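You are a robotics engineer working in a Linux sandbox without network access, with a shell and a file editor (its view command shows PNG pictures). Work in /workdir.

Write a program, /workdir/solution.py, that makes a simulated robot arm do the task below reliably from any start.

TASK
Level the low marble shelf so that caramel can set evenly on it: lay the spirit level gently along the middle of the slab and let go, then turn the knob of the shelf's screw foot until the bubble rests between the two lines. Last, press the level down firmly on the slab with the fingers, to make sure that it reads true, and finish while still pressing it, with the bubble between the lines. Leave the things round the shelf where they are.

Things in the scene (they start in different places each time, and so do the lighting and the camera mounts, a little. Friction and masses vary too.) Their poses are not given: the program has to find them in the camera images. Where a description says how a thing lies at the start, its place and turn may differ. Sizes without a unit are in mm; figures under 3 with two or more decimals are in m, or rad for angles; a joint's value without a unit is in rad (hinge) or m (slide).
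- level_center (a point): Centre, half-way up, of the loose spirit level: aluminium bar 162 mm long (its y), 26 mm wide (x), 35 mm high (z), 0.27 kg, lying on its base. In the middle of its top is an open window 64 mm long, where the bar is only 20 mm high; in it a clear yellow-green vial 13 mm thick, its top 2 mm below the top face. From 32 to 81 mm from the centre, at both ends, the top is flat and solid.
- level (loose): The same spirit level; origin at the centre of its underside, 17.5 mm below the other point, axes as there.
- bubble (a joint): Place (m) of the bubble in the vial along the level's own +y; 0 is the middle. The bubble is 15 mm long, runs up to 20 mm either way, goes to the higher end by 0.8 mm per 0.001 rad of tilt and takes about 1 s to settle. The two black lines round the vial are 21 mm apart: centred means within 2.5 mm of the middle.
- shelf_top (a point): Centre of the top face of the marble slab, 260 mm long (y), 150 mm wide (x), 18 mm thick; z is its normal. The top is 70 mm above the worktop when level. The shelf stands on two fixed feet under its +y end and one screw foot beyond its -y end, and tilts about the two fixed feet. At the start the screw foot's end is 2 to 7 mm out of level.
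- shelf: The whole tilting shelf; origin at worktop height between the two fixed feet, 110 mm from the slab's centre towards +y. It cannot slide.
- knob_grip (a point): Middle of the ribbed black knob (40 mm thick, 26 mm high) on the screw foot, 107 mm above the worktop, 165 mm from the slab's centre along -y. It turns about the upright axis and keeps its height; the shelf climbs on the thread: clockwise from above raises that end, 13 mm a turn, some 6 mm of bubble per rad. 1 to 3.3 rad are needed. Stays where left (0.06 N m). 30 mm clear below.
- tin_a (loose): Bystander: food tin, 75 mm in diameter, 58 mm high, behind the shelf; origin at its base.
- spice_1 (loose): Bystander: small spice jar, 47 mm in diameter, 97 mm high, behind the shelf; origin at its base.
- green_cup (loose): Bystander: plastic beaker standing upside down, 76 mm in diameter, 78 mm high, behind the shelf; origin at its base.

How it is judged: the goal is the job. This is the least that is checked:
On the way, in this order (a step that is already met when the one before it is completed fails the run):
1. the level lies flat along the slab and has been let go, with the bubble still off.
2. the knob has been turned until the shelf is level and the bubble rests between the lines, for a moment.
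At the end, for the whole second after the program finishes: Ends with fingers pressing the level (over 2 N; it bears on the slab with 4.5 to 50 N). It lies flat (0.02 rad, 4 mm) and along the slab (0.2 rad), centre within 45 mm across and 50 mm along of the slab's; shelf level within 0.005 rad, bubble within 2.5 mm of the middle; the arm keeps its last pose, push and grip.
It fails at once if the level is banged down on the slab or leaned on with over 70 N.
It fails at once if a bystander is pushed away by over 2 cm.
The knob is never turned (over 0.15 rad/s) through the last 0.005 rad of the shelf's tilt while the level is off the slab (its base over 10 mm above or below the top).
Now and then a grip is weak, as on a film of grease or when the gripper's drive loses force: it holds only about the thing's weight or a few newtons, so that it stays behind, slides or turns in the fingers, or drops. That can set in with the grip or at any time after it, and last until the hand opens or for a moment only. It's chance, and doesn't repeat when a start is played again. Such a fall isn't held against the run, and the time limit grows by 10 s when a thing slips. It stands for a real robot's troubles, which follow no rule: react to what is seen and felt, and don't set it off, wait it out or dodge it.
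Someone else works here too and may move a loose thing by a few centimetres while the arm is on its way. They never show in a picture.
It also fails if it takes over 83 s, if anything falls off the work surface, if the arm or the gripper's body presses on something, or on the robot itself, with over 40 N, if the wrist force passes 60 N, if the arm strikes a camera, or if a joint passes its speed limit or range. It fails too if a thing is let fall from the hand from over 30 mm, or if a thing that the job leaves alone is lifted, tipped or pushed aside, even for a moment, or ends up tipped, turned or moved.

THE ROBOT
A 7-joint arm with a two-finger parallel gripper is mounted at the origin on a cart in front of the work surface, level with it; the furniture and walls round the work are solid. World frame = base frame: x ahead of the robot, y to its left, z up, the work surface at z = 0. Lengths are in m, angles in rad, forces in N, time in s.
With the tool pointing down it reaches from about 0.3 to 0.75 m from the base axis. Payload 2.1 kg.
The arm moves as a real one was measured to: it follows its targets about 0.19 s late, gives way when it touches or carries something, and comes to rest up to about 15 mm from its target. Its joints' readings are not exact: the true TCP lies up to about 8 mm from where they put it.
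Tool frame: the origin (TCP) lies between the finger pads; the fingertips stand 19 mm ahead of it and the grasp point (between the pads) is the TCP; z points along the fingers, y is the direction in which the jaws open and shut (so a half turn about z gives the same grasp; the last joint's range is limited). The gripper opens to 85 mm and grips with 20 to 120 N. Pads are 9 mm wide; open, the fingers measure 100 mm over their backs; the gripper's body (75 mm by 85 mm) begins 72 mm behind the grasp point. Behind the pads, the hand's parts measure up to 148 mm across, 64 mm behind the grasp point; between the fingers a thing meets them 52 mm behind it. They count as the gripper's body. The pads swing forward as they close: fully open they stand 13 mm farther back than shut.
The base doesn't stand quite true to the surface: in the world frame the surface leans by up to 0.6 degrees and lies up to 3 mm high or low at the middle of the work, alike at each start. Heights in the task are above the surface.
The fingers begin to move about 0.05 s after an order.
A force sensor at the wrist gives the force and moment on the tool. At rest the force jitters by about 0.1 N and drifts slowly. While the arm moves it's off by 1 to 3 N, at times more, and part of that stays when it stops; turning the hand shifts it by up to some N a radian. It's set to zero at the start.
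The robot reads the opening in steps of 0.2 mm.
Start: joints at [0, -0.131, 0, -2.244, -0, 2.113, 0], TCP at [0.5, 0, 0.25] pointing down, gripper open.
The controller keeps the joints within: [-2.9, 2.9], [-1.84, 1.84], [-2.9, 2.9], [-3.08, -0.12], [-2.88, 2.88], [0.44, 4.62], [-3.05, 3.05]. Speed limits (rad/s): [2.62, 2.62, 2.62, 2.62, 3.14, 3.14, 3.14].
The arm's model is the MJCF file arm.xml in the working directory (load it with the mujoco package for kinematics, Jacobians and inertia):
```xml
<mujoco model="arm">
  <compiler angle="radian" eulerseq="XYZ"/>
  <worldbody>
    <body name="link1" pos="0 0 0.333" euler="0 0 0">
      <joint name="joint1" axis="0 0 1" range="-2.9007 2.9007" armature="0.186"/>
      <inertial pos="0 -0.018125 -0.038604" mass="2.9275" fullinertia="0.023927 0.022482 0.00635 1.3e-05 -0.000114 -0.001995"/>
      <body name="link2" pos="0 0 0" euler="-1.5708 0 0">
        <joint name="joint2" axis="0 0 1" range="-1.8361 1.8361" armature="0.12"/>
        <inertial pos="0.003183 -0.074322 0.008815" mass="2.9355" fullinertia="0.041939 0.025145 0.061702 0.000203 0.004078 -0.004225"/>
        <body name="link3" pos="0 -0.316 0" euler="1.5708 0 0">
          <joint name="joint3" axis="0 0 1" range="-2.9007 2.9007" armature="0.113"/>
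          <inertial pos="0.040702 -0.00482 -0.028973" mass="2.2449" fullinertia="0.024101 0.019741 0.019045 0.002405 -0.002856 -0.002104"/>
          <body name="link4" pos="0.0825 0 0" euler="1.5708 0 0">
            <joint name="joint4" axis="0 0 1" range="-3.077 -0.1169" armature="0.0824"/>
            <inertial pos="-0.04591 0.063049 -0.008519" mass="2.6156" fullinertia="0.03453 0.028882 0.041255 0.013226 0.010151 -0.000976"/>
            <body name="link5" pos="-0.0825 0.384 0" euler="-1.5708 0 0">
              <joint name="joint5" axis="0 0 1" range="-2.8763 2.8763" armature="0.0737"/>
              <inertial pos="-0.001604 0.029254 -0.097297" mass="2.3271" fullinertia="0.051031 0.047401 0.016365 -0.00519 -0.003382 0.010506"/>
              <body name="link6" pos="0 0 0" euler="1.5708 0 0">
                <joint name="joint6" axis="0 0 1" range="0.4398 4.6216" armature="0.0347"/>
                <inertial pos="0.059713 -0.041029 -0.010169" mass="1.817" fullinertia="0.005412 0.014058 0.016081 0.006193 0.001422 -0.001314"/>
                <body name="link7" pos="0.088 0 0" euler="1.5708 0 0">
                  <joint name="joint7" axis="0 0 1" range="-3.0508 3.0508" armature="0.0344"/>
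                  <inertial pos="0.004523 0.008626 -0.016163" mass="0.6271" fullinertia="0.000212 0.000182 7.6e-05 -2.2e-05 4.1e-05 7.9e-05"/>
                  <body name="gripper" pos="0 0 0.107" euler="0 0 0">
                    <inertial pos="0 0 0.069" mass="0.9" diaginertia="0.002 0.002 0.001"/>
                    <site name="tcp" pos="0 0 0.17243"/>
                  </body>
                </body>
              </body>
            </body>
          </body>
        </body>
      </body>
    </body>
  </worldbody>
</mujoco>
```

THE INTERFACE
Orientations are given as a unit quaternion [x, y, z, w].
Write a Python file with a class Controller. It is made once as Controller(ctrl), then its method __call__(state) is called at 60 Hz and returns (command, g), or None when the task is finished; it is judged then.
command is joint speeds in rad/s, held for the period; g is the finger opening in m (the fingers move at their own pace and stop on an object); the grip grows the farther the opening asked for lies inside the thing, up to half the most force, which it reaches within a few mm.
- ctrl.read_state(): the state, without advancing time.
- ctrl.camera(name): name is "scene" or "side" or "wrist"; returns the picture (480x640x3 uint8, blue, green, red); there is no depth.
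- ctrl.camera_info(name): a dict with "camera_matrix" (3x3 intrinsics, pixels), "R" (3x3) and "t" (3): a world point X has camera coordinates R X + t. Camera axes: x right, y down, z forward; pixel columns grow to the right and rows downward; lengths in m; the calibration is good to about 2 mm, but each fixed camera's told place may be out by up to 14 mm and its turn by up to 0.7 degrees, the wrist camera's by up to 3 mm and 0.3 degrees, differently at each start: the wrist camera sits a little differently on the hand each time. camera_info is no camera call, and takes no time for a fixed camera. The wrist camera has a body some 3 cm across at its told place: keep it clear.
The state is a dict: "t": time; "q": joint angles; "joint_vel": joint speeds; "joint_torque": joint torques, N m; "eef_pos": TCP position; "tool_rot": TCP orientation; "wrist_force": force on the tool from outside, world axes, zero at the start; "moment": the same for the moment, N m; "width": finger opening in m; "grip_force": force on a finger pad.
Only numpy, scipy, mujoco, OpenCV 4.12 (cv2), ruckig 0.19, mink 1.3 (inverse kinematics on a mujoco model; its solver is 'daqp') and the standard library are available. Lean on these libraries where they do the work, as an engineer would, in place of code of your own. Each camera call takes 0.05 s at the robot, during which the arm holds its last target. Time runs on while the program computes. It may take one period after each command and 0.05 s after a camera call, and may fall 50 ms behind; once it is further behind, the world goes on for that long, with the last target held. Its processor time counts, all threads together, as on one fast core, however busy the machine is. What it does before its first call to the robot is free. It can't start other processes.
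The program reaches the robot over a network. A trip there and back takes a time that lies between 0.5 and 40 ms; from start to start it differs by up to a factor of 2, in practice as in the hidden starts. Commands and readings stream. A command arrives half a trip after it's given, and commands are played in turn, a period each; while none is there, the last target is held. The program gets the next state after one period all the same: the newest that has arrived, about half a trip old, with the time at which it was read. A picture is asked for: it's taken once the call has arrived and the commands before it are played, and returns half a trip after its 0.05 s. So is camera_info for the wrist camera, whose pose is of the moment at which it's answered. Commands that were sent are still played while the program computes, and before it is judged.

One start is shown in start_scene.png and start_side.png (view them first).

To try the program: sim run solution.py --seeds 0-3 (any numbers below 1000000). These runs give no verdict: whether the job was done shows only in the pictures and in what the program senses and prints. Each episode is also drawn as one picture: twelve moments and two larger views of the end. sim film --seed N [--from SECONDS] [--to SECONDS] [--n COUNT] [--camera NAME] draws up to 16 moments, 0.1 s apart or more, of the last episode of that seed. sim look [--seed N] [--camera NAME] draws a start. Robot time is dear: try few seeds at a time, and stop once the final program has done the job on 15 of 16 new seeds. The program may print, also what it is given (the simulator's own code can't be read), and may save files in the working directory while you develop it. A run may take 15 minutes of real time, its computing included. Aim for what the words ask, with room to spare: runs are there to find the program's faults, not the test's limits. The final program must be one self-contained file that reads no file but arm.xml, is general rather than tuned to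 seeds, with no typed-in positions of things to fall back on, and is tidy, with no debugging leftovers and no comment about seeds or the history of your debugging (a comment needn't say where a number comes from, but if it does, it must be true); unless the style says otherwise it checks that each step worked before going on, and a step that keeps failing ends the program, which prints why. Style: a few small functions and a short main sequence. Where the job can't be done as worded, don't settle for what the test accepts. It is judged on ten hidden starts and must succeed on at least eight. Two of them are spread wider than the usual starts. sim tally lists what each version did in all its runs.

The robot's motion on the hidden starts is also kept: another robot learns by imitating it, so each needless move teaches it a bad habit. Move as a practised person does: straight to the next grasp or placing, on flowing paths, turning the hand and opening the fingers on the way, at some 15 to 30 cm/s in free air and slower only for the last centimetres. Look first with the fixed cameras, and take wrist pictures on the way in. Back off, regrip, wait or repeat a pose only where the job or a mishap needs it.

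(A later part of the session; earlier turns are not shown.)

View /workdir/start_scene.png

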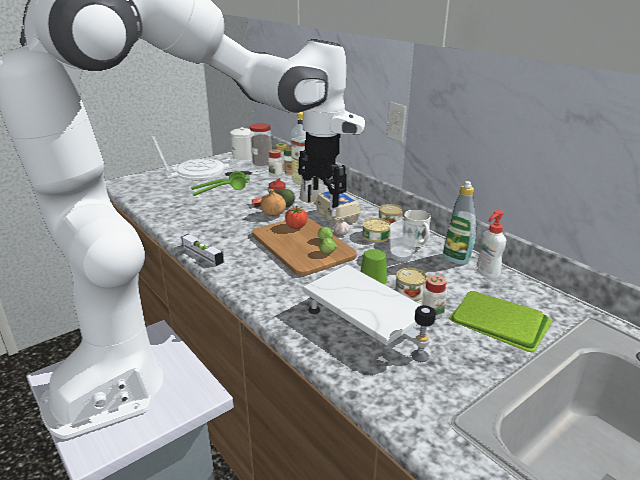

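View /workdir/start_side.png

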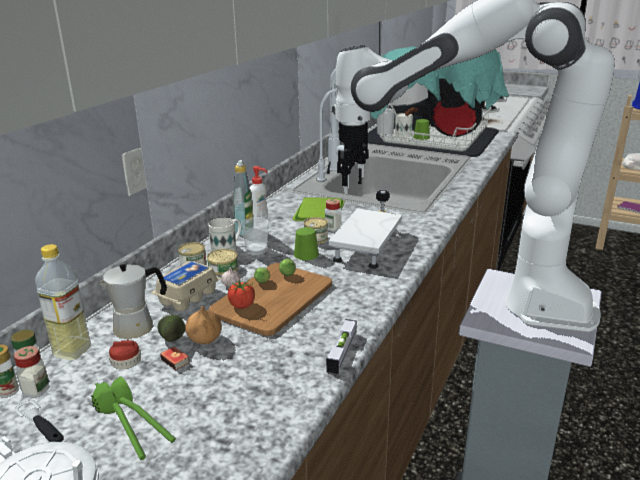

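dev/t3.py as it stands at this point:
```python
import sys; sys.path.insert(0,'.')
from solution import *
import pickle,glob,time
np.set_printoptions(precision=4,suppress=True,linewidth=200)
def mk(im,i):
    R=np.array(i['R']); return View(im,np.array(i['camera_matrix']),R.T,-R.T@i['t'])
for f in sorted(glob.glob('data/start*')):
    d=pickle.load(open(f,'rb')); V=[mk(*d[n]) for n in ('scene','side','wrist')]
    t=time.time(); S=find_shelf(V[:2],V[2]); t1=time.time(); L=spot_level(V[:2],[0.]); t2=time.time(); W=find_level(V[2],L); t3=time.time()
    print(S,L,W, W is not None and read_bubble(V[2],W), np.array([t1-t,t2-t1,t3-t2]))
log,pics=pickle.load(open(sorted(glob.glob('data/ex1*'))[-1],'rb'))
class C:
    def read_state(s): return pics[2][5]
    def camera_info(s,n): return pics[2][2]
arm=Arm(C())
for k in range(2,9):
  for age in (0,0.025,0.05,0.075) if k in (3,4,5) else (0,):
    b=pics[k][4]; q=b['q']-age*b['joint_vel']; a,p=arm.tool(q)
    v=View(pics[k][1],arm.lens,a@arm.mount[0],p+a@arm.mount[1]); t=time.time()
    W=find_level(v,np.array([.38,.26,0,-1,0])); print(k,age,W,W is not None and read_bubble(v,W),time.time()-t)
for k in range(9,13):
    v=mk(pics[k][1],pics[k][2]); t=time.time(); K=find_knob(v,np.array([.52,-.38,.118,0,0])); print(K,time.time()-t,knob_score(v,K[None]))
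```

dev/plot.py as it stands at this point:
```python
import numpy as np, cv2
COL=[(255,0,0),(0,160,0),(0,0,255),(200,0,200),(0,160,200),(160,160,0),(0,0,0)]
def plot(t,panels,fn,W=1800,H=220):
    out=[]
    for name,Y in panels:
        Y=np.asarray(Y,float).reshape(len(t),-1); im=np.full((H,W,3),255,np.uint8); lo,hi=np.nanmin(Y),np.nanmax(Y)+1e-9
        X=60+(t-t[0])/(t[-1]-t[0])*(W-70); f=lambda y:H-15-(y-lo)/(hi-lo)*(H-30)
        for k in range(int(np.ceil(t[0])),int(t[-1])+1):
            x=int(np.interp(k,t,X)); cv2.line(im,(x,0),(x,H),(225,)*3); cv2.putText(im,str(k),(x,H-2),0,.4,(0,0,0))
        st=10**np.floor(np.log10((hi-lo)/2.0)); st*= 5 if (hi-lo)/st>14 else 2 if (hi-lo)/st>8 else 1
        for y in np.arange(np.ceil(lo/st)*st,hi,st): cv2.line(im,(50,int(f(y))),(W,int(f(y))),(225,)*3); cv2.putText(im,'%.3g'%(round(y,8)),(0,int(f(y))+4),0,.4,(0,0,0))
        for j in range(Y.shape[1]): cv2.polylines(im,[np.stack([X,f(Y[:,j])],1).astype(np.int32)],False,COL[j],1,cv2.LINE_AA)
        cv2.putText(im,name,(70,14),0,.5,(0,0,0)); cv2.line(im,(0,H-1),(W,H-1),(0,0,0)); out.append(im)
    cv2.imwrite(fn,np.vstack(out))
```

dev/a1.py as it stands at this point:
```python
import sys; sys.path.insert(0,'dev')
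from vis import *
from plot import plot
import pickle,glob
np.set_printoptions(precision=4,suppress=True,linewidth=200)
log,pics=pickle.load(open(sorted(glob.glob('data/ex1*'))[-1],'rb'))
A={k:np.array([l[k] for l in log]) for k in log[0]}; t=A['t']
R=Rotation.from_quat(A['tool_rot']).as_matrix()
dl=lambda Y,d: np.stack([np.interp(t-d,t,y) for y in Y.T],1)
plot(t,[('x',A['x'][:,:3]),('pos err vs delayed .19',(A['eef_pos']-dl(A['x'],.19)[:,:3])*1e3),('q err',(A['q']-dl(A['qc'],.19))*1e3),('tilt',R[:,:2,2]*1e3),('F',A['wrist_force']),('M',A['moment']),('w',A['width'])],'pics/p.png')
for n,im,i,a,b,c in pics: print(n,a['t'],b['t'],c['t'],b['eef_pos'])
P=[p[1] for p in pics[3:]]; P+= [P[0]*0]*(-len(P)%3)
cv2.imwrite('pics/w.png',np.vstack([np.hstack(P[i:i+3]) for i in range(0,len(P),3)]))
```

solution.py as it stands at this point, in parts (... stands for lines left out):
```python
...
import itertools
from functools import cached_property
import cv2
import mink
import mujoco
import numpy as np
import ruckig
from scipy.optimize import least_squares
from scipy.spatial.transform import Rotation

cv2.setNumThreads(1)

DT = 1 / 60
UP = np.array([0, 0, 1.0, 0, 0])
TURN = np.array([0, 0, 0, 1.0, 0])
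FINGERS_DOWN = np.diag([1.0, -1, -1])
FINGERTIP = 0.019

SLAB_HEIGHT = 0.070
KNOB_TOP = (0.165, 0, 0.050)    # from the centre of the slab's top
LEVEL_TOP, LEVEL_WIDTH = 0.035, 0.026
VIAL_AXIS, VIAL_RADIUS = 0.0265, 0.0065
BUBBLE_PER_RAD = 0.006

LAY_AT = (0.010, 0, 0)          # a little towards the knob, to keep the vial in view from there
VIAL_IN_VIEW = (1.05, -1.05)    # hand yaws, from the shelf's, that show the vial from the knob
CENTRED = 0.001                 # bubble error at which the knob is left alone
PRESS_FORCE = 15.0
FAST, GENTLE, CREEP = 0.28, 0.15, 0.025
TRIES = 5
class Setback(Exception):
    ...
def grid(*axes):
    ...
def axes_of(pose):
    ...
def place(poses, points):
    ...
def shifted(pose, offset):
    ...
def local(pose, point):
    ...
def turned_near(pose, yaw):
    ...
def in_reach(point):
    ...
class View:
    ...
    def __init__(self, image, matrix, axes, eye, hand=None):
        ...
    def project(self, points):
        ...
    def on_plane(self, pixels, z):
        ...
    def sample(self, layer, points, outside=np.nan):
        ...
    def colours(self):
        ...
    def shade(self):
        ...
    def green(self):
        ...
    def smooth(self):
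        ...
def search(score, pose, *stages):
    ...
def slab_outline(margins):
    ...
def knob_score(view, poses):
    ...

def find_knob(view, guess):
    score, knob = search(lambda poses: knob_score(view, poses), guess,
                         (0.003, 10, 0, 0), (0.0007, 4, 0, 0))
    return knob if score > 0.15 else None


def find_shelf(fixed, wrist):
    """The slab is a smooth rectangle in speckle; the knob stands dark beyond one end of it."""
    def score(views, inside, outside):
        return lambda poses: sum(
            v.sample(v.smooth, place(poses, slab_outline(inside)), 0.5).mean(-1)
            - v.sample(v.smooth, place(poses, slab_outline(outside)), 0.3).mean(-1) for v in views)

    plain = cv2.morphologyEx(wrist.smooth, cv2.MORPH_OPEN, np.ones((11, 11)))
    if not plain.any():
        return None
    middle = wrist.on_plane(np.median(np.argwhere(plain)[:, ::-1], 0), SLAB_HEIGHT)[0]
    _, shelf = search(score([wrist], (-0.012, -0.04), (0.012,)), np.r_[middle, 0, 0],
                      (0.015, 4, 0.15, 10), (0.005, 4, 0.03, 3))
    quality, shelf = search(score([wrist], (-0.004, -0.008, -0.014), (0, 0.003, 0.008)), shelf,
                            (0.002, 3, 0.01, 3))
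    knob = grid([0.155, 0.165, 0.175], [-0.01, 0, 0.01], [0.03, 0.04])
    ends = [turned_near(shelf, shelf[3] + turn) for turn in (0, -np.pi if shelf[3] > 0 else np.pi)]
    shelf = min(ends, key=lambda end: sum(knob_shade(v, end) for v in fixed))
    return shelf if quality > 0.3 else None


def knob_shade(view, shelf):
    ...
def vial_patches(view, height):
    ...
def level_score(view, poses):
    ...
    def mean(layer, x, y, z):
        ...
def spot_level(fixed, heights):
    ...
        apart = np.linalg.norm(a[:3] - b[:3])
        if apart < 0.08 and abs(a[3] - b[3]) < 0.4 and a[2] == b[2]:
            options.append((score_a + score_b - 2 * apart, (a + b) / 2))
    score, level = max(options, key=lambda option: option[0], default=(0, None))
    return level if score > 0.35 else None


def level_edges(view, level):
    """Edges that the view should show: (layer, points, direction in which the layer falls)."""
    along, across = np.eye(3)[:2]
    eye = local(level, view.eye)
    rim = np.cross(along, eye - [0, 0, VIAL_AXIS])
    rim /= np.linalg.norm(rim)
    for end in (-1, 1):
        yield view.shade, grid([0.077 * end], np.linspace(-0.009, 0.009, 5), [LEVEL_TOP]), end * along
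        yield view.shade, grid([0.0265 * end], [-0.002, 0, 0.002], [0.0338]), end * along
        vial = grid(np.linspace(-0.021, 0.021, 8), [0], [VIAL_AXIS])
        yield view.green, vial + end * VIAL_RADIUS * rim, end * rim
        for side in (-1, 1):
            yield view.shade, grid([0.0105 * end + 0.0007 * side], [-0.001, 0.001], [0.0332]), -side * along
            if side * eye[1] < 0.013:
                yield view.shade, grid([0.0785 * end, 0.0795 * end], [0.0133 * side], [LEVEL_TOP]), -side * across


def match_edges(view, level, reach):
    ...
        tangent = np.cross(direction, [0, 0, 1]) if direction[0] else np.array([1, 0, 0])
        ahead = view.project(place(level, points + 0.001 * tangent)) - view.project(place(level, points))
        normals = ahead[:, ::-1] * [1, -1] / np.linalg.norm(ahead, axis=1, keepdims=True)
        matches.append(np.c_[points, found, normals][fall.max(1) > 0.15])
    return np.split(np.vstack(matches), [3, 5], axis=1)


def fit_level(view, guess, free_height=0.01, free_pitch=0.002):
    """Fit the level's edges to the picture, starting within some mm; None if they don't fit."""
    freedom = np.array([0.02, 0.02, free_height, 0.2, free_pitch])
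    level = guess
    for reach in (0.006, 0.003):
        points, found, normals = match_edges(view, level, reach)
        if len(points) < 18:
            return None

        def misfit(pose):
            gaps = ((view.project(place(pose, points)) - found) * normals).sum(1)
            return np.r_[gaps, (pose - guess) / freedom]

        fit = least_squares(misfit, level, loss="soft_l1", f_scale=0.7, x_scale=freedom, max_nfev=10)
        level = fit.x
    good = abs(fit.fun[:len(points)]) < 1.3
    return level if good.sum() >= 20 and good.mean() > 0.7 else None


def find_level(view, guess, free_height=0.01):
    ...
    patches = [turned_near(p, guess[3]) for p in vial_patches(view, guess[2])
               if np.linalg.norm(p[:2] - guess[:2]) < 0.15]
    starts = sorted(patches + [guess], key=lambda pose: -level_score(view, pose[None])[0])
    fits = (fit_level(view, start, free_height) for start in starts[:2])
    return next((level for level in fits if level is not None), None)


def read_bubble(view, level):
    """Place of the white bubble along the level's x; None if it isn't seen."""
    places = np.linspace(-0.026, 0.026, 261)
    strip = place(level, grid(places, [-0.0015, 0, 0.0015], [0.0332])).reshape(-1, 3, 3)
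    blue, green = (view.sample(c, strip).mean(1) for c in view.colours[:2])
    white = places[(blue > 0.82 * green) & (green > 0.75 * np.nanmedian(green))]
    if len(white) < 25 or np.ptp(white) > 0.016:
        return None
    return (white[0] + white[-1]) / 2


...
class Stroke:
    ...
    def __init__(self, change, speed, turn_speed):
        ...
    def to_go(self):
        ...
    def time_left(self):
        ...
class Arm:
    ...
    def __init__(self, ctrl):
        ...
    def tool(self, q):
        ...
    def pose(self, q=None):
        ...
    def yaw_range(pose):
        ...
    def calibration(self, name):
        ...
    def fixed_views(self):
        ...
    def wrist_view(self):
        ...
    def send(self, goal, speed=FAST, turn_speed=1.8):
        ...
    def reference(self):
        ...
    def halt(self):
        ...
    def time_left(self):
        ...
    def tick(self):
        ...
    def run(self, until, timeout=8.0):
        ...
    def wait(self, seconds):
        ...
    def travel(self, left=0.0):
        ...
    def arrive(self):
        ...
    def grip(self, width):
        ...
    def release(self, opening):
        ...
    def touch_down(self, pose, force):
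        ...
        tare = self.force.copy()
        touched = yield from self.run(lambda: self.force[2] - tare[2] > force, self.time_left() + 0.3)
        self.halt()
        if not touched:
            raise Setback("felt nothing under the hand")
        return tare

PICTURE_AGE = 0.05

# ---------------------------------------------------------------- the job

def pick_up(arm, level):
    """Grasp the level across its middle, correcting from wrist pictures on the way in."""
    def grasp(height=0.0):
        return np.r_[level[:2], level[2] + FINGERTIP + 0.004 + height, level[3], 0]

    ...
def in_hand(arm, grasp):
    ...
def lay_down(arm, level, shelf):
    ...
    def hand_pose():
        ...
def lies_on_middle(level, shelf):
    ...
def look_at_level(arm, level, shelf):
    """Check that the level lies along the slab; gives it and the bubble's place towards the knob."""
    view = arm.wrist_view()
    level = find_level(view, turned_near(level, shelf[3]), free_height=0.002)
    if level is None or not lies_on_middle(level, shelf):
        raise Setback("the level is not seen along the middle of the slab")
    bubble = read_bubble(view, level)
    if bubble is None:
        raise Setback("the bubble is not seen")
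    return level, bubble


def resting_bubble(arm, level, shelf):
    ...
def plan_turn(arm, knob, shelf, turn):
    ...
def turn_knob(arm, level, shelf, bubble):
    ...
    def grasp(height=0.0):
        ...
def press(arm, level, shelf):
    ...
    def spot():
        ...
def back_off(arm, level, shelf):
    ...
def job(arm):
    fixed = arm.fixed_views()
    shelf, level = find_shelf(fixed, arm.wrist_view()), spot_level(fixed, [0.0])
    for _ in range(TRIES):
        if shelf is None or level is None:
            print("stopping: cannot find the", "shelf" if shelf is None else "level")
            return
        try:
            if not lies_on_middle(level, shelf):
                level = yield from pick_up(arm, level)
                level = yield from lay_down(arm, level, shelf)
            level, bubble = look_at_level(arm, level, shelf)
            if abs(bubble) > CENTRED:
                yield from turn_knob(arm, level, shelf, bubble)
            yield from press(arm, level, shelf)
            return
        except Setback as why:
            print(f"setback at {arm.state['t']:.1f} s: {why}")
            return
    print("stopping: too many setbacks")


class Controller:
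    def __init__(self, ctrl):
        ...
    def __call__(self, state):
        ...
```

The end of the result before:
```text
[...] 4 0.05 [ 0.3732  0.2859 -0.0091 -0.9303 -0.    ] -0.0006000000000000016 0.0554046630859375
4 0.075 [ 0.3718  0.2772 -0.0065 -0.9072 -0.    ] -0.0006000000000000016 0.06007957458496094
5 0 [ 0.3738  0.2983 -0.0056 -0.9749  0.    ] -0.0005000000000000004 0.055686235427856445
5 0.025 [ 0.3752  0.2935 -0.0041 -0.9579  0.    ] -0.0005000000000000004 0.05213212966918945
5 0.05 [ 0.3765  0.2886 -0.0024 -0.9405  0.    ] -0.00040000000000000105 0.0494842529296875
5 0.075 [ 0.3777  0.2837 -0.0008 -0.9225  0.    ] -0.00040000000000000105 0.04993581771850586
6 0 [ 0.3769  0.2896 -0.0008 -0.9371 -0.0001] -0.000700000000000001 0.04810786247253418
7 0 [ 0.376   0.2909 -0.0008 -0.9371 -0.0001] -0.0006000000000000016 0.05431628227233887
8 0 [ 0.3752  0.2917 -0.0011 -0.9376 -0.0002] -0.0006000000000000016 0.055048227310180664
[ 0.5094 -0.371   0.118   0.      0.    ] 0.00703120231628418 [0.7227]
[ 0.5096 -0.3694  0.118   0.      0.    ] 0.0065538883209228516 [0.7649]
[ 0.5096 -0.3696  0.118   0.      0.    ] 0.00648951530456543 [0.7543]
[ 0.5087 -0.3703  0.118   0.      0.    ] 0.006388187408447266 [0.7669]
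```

```bash
cd /workdir; cat > dev/t4.py <<'E'
import sys; sys.path.insert(0,'.')
from solution import *
import pickle,glob,time,cProfile,pstats
np.set_printoptions(precision=4,suppress=True,linewidth=200)
def mk(im,i):
    R=np.array(i['R']); return View(im,np.array(i['camera_matrix']),R.T,-R.T@i['t'])
D=[pickle.load(open(f,'rb')) for f in sorted(glob.glob('data/start*'))]
for d in (D[4],D[8],D[11]):
    g=cv2.blur(d['wrist'][0][...,1].astype(np.float32),(15,1)); us=np.r_[10:230:6,390:560:6]
    vs=[np.argmax(g[22:70,u]-g[20:68,u])+21 for u in us]; print(np.polyfit((us-320)/320,vs,2))
ims=[]
for k in (2,6,9,10):
    v=mk(*D[k]['wrist']); L=spot_level([mk(*D[k][n]) for n in ('scene','side')],[0.]); W=find_level(v,L)
    p,f,n=match_edges(v,W,0.003); im=cv2.resize(v.image[20:200,430:640],None,fx=4,fy=4,interpolation=cv2.INTER_CUBIC)
    for a,b in zip(v.project(place(W,p)),f):
        cv2.circle(im,tuple(((a-[430,20])*4+1.5).astype(int)),2,(0,0,255),-1); cv2.circle(im,tuple(((b-[430,20])*4+1.5).astype(int)),2,(255,0,0),-1)
    ims.append(im)
cv2.imwrite('pics/w.png',np.vstack([np.hstack(ims[:2]),np.hstack(ims[2:])]))
pr=cProfile.Profile(); pr.enable()
for i in range(10): find_level(mk(*D[10]['wrist']),L)
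pr.disable(); pstats.Stats(pr).sort_stats('cumtime').print_stats(16)
E
OMP_NUM_THREADS=1 python dev/t4.py | cut -c1-150
```

View /workdir/pics/w.png

```text
[-0.277  -8.5284 35.3089]
[-0.2191 -9.4083 35.9962]
[ 0.0524 -9.3126 40.2609]
         175881 function calls (175751 primitive calls) in 0.741 seconds

   Ordered by: cumulative time
   List reduced from 269 to 16 due to restriction <16>

   ncalls  tottime  percall  cumtime  percall filename:lineno(function)
       10    0.001    0.000    0.740    0.074 /workdir/solution.py:277(find_level)
       20    0.000    0.000    0.581    0.029 /workdir/solution.py:283(<genexpr>)
       10    0.000    0.000    0.581    0.058 {built-in method builtins.next}
       20    0.000    0.000    0.581    0.029 /workdir/solution.py:282(<genexpr>)
       10    0.001    0.000    0.581    0.058 /workdir/solution.py:258(fit_level)
       20    0.032    0.002    0.262    0.013 /workdir/solution.py:241(match_edges)
```

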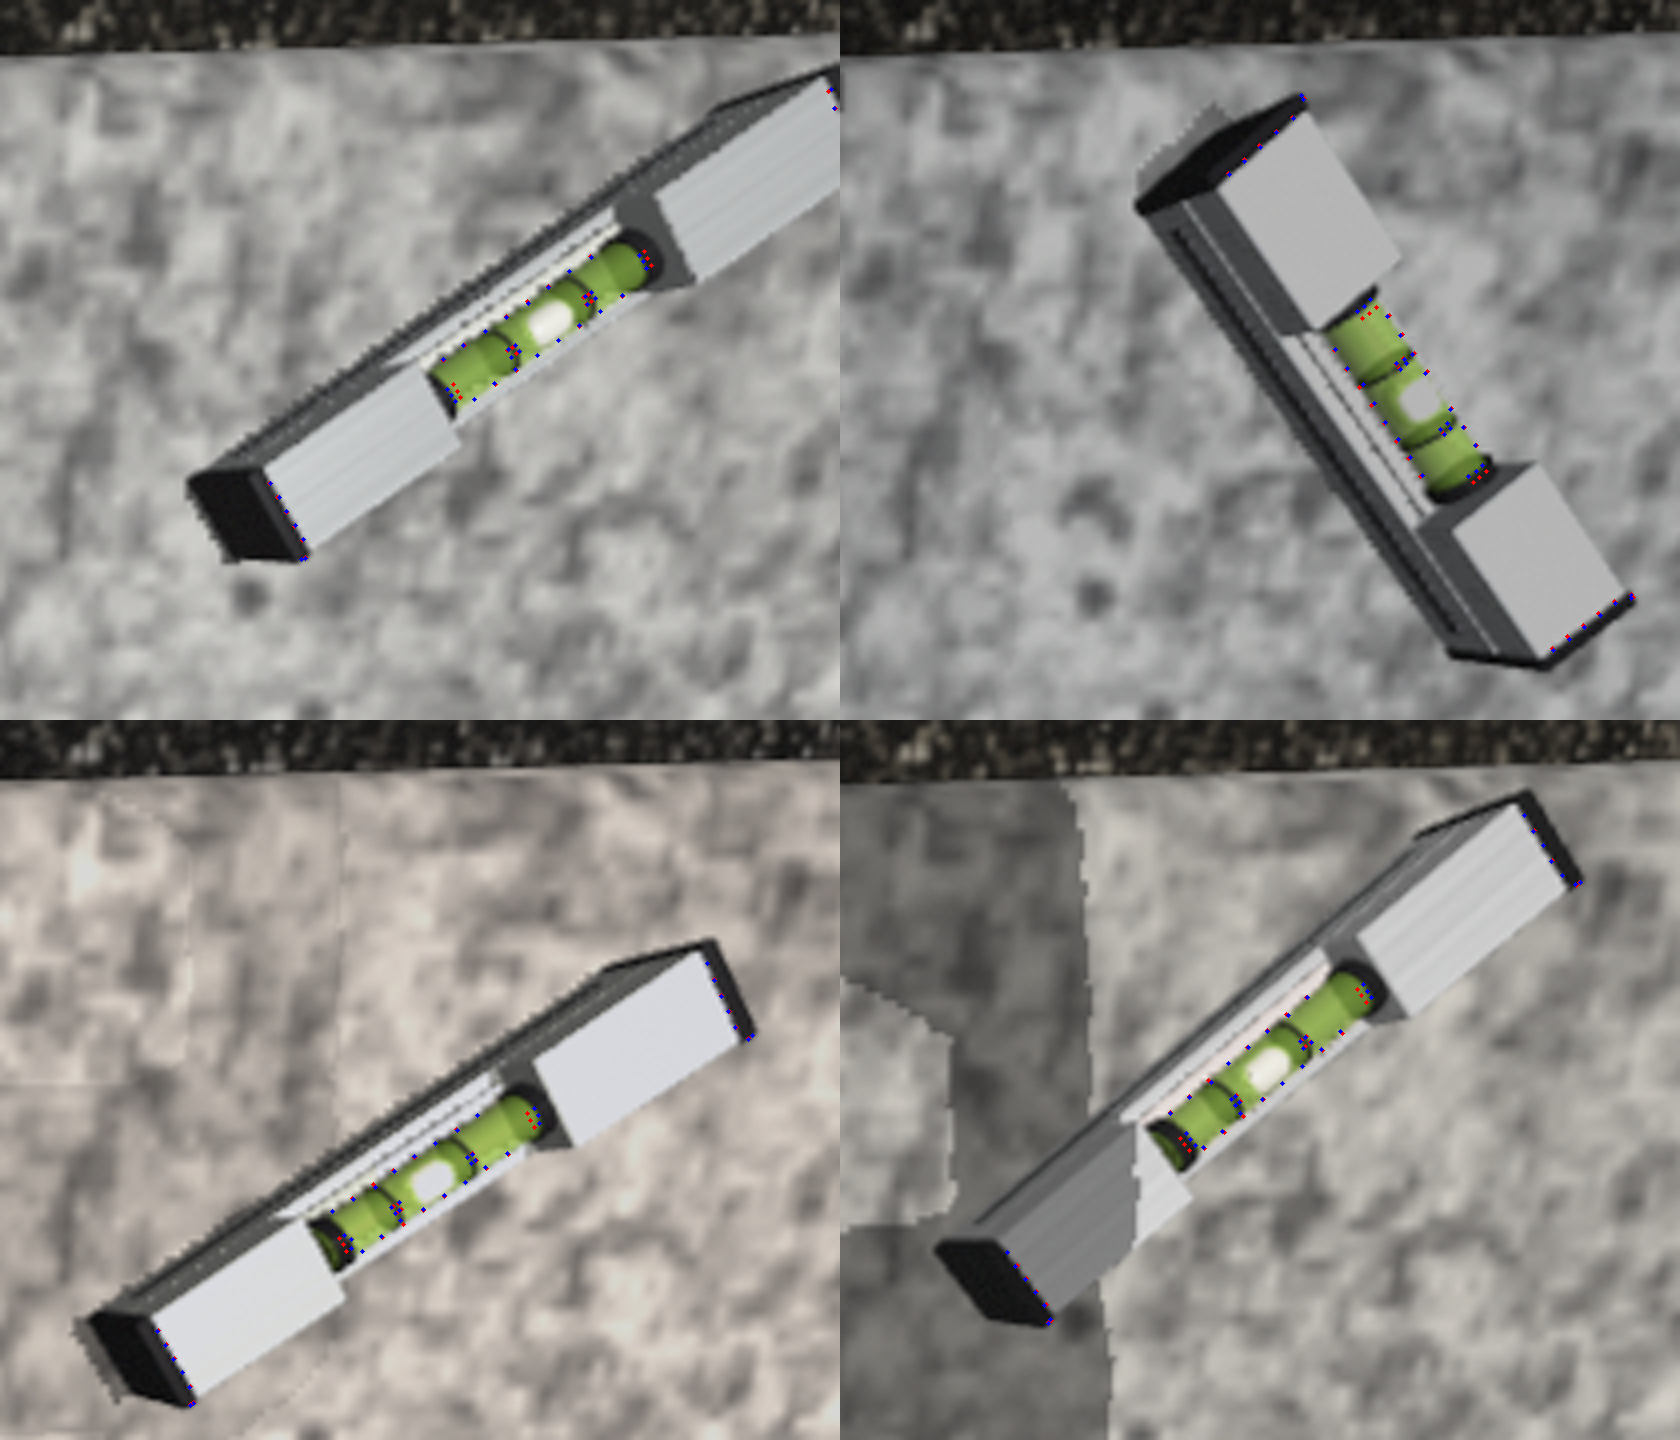

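```bash
cd /workdir; python - <<'E'
s=open('solution.py').read()
a=s.index('def level_edges'); b=s.index('def fit_level')
s=s[:a]+'''def level_edges(eye):
    """Edge points seen from this eye point, with the way across and along the edge for each.

    Going across, the vial's outline loses its green and the other edges turn dark.
    """
    x, y = np.eye(3)[:2]
    rim = np.cross(x, eye - [0, 0, VIAL_AXIS])
    rim /= np.linalg.norm(rim)
    edges = []
    for end in (-1, 1):
        edges += [((s, 0, VIAL_AXIS) + end * VIAL_RADIUS * rim, end * rim, x)
                  for s in np.linspace(-0.021, 0.021, 8)]
    for end in (-1, 1):
        edges += [((0.077 * end, s, LEVEL_TOP), end * x, y) for s in np.linspace(-0.009, 0.009, 5)]
        edges += [((0.027 * end, s, 0.0338), end * x, y) for s in (-0.002, 0, 0.002)]
        for side in (-1, 1):
            edges += [((0.0105 * end + 0.0007 * side, s, 0.0332), -side * x, y) for s in (-0.001, 0.001)]
            if side * eye[1] < LEVEL_WIDTH / 2:
                edges += [((s * end, 0.0133 * side, LEVEL_TOP), -side * y, x) for s in (0.0785, 0.0795)]
    return *np.array(edges).transpose(1, 0, 2), np.arange(len(edges)) < 16


def match_edges(view, level, reach):
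    """Look for each edge within reach; gives model points, pixels found and edge normals."""
    points, across, along, on_vial = level_edges(local(level, view.eye))
    steps = np.arange(-reach, reach, 0.0002)[:, None, None]
    lines = place(level, points + steps * across).reshape(len(steps), -1, 3)
    profile = np.where(on_vial, view.sample(view.green, lines), view.sample(view.shade, lines))
    fall = np.nan_to_num(profile[:-6] - profile[6:])
    found = view.project(lines[fall.argmax(0) + 3, np.arange(len(points))])
    ahead = view.project(place(level, points + 0.001 * along)) - view.project(place(level, points))
    normals = ahead[:, ::-1] * [1, -1] / np.linalg.norm(ahead, axis=1, keepdims=True)
    clear = fall.max(0) > 0.15
    return points[clear], found[clear], normals[clear]


'''+s[b:]
s=s.replace('''x_scale=freedom, max_nfev=10)''','''x_scale=freedom,
                            ftol=0.01, max_nfev=10)''')
s=s.replace("\nPICTURE_AGE = 0.05\n","\n").replace("FINGERTIP = 0.019\n","FINGERTIP = 0.019\nPICTURE_AGE = 0.05\n")
open('solution.py','w').write(s)
E
OMP_NUM_THREADS=1 python dev/t3.py | cut -c60-200 | head -12;OMP_NUM_THREADS=1 python dev/t3.py | tail -8
cat > dev/hooks.py <<'E'


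# ---- development hooks
import pickle, time, os
_L, _P, _EV = [], [], []
_A = [None]
np.set_printoptions(precision=4, suppress=True, linewidth=200)
def _wrap(name):
    f = globals()[name]
    def g(*a, **k):
        r = f(*a, **k)
        _EV.append((name, _A[0].state['t'], len(_P) - 1, [x for x in a if isinstance(x, np.ndarray)], r))
        return r
    globals()[name] = g
for _n in ('find_level', 'fit_level', 'read_bubble', 'find_knob', 'find_shelf', 'spot_level'): _wrap(_n)
_wv, _fv, _tk = Arm.wrist_view, Arm.fixed_views, Arm.tick
def _keep(s, v): _P.append((s.state['t'], v.image, v.matrix, v.axes, v.eye, v.hand)); return v
def _w(s): _A[0] = s; return _keep(s, _wv(s))
def _f(s): _A[0] = s; return [_keep(s, v) for v in _fv(s)]
def _t(s):
    r = _tk(s); _L.append(dict(s.state, x=s.reference(), qp=s.plan.q.copy(), cmd=r[0], g=r[1], trim=s.trim.copy(), soft=s.wanted_force is not None)); return r
Arm.wrist_view, Arm.fixed_views, Arm.tick = _w, _f, _t
_C = Controller
class Controller(_C):
    def __call__(s, st):
        r = None
        try:
            r = super().__call__(st)
        finally:
            if r is None:
                fn = 'run_%d' % (time.time_ns() // 1000 % 10**11)
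                pickle.dump((_L, _P, _EV), open('/workdir/data/%s.pkl' % fn, 'wb')); print(fn)
        return r
E
cat > dev/go.sh <<'E'
cd /workdir; cat solution.py dev/hooks.py $2 > dev/logged.py; sim run dev/logged.py --seeds $1
E
cat > dev/show.py <<'E'
import sys; sys.path[:0]=['.','dev']
from solution import *
from plot import plot
import pickle,glob,os
np.set_printoptions(precision=4,suppress=True,linewidth=200)
fn=glob.glob('data/run_*%s.pkl'%sys.argv[1])[0] if len(sys.argv)>1 else max(glob.glob('data/run_*'),key=os.path.getmtime)
log,pics,ev=pickle.load(open(fn,'rb'))
A={k:np.array([l[k] for l in log]) for k in log[0]}; t=A['t']
R=Rotation.from_quat(A['tool_rot']).as_matrix()
dl=lambda Y,d: np.stack([np.interp(t-d,t,y) for y in Y.T],1)
sp=np.linalg.norm(np.gradient(A['eef_pos'],t,axis=0),axis=1)
plot(t,[('x',A['eef_pos']),('yaw',A['x'][:,3:5]),('speed',sp),('pos err',(A['eef_pos']-dl(A['x'],.1)[:,:3])*1e3),('tilt',R[:,:2,2]*1e3),('cmd',A['cmd']),('F',A['wrist_force']),('w,grip',np.c_[A['width']*1e3,A['grip_force'],A['soft']*10])],'pics/p.png',H=190)
V=[View(p[1].copy(),*p[2:]) for p in pics]
for n,tt,k,a,r in ev:
    if n!='fit_level' or not any(e[0]=='find_level' and e[2]==k for e in ev): print('%.2f'%tt,k,n,r if not isinstance(r,float) else '%.1f'%(r*1e3))
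    v=V[k]
    if r is None: continue
    P=place(r,level_edges(local(r,v.eye))[0]) if n=='fit_level' else r[None,:3] if n=='find_knob' else place(r,slab_outline([0])) if n=='find_shelf' else np.zeros((0,3))
    for u in v.project(P): cv2.circle(v.image,tuple(int(round(x)) for x in u),1,(0,0,255),-1)
for k,v in enumerate(V): cv2.putText(v.image,'%d t=%.1f'%(k,pics[k][0]),(10,470),0,1,(0,255,255),2)
lo,hi=(int(sys.argv[2]),int(sys.argv[3])) if len(sys.argv)>3 else (2,18)
P=[cv2.resize(v.image,None,fx=.75,fy=.75,interpolation=cv2.INTER_AREA) for v in V[lo:hi]]; P+= [P[0]*0]*(-len(P)%4)
cv2.imwrite('pics/w.png',np.vstack([np.hstack(P[i:i+4]) for i in range(0,len(P),4)]))
E
sh dev/go.sh 3; python dev/show.py
```

View /workdir/pics/w.png

View /workdir/pics/p.png

```text
     1.8565 0.    ] None False [0.1125 0.0761 0.0122]
     1.4139 0.    ] [ 0.3977  0.2715 -0.0099  1.4233  0.    ] -0.0005000000000000004 [0.0819 0.1238 0.0373]
     2.1553 0.    ] [ 0.3831  0.2638 -0.0146  2.2127  0.    ] 0.0004999999999999987 [0.1062 0.1233 0.04  ]
     2.1672 0.    ] [ 0.4043  0.2593 -0.0113  2.1932  0.0001] -1.734723475976807e-18 [0.107  0.1253 0.0377]
     1.4213 0.    ] [ 0.3805  0.3166  0.0044  1.3959 -0.0001] -0.0009000000000000015 [0.1086 0.1037 0.0425]
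     0.4022 0.    ] None False [0.1096 0.0911 0.0126]
     0.7059 0.    ] [ 0.4007  0.2688 -0.0043  0.7407 -0.0002] 9.99999999999994e-05 [0.1096 0.0759 0.0413]
     2.7611 0.    ] [ 0.4083  0.3156 -0.0119  2.7514  0.    ] 0.000899999999999998 [0.1155 0.092  0.0354]
     1.5652 0.    ] [ 0.4817  0.3437 -0.0095  1.506   0.    ] 0.0001999999999999988 [0.1159 0.0891 0.0338]
     2.1592 0.    ] [ 0.4168  0.2369 -0.009   2.1908  0.0001] -0.00010000000000000113 [0.1067 0.1039 0.0273]
     2.2623 0.    ] [ 0.3892  0.2342 -0.0142  2.3086  0.0001] -0.00010000000000000113 [0.0969 0.0879 0.0393]
     1.1346 0.    ] None False [0.1025 0.0992 0.0155]
5 0.075 [ 0.3777  0.2837 -0.0008 -0.9225  0.    ] -0.00040000000000000105 0.0331575870513916
6 0 [ 0.3769  0.2896 -0.0009 -0.937  -0.0001] -0.0006000000000000016 0.03443408012390137
7 0 [ 0.376   0.2909 -0.0008 -0.9374 -0.0001] -0.0006000000000000016 0.038047075271606445
8 0 [ 0.3752  0.2917 -0.0011 -0.9376 -0.0002] -0.0006000000000000016 0.03454470634460449
[ 0.5094 -0.371   0.118   0.      0.    ] 0.008346796035766602 [0.7227]
[ 0.5096 -0.3694  0.118   0.      0.    ] 0.007884502410888672 [0.7649]
[ 0.5096 -0.3696  0.118   0.      0.    ] 0.007855892181396484 [0.7543]
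[ 0.5087 -0.3703  0.118   0.      0.    ] 0.00801229476928711 [0.7669]
seed 3: ran (9.42 s, 0.12 s of it while the program computed)
  peaks (forces smoothed over 0.04 s; joint_speed as a share of its limit): {'wrist_N': 12.46, 'joint_speed': 0.52}; upsets: ['level was moved 25 mm at 0.9 s']
  printed:
    setback at 8.1 s: the bubble is not seen
    run_18943105535
seed 3 drawn, picture: /workdir/pics/film_14_3.png
1 run
0.00 2 find_shelf [ 0.5118 -0.2064  0.07   -1.5216 -0.    ]
0.00 2 spot_level [0.3797 0.2512 0.     2.1553 0.    ]
1.31 3 find_level [ 0.3749  0.2864 -0.0053 -0.9308 -0.    ]
1.82 4 find_level [ 0.376   0.2921 -0.0006 -0.9412 -0.0001]
2.48 5 find_level [ 0.3753  0.2934  0.0009 -0.9345  0.    ]
4.14 6 fit_level [ 0.3727  0.2959  0.0385 -0.9094 -0.0012]
6.11 7 fit_level [ 0.487  -0.1383  0.1075 -1.4448  0.0229]
8.07 8 find_level [ 0.5175 -0.218   0.0705 -1.5136  0.0002]
8.07 8 read_bubble None
```

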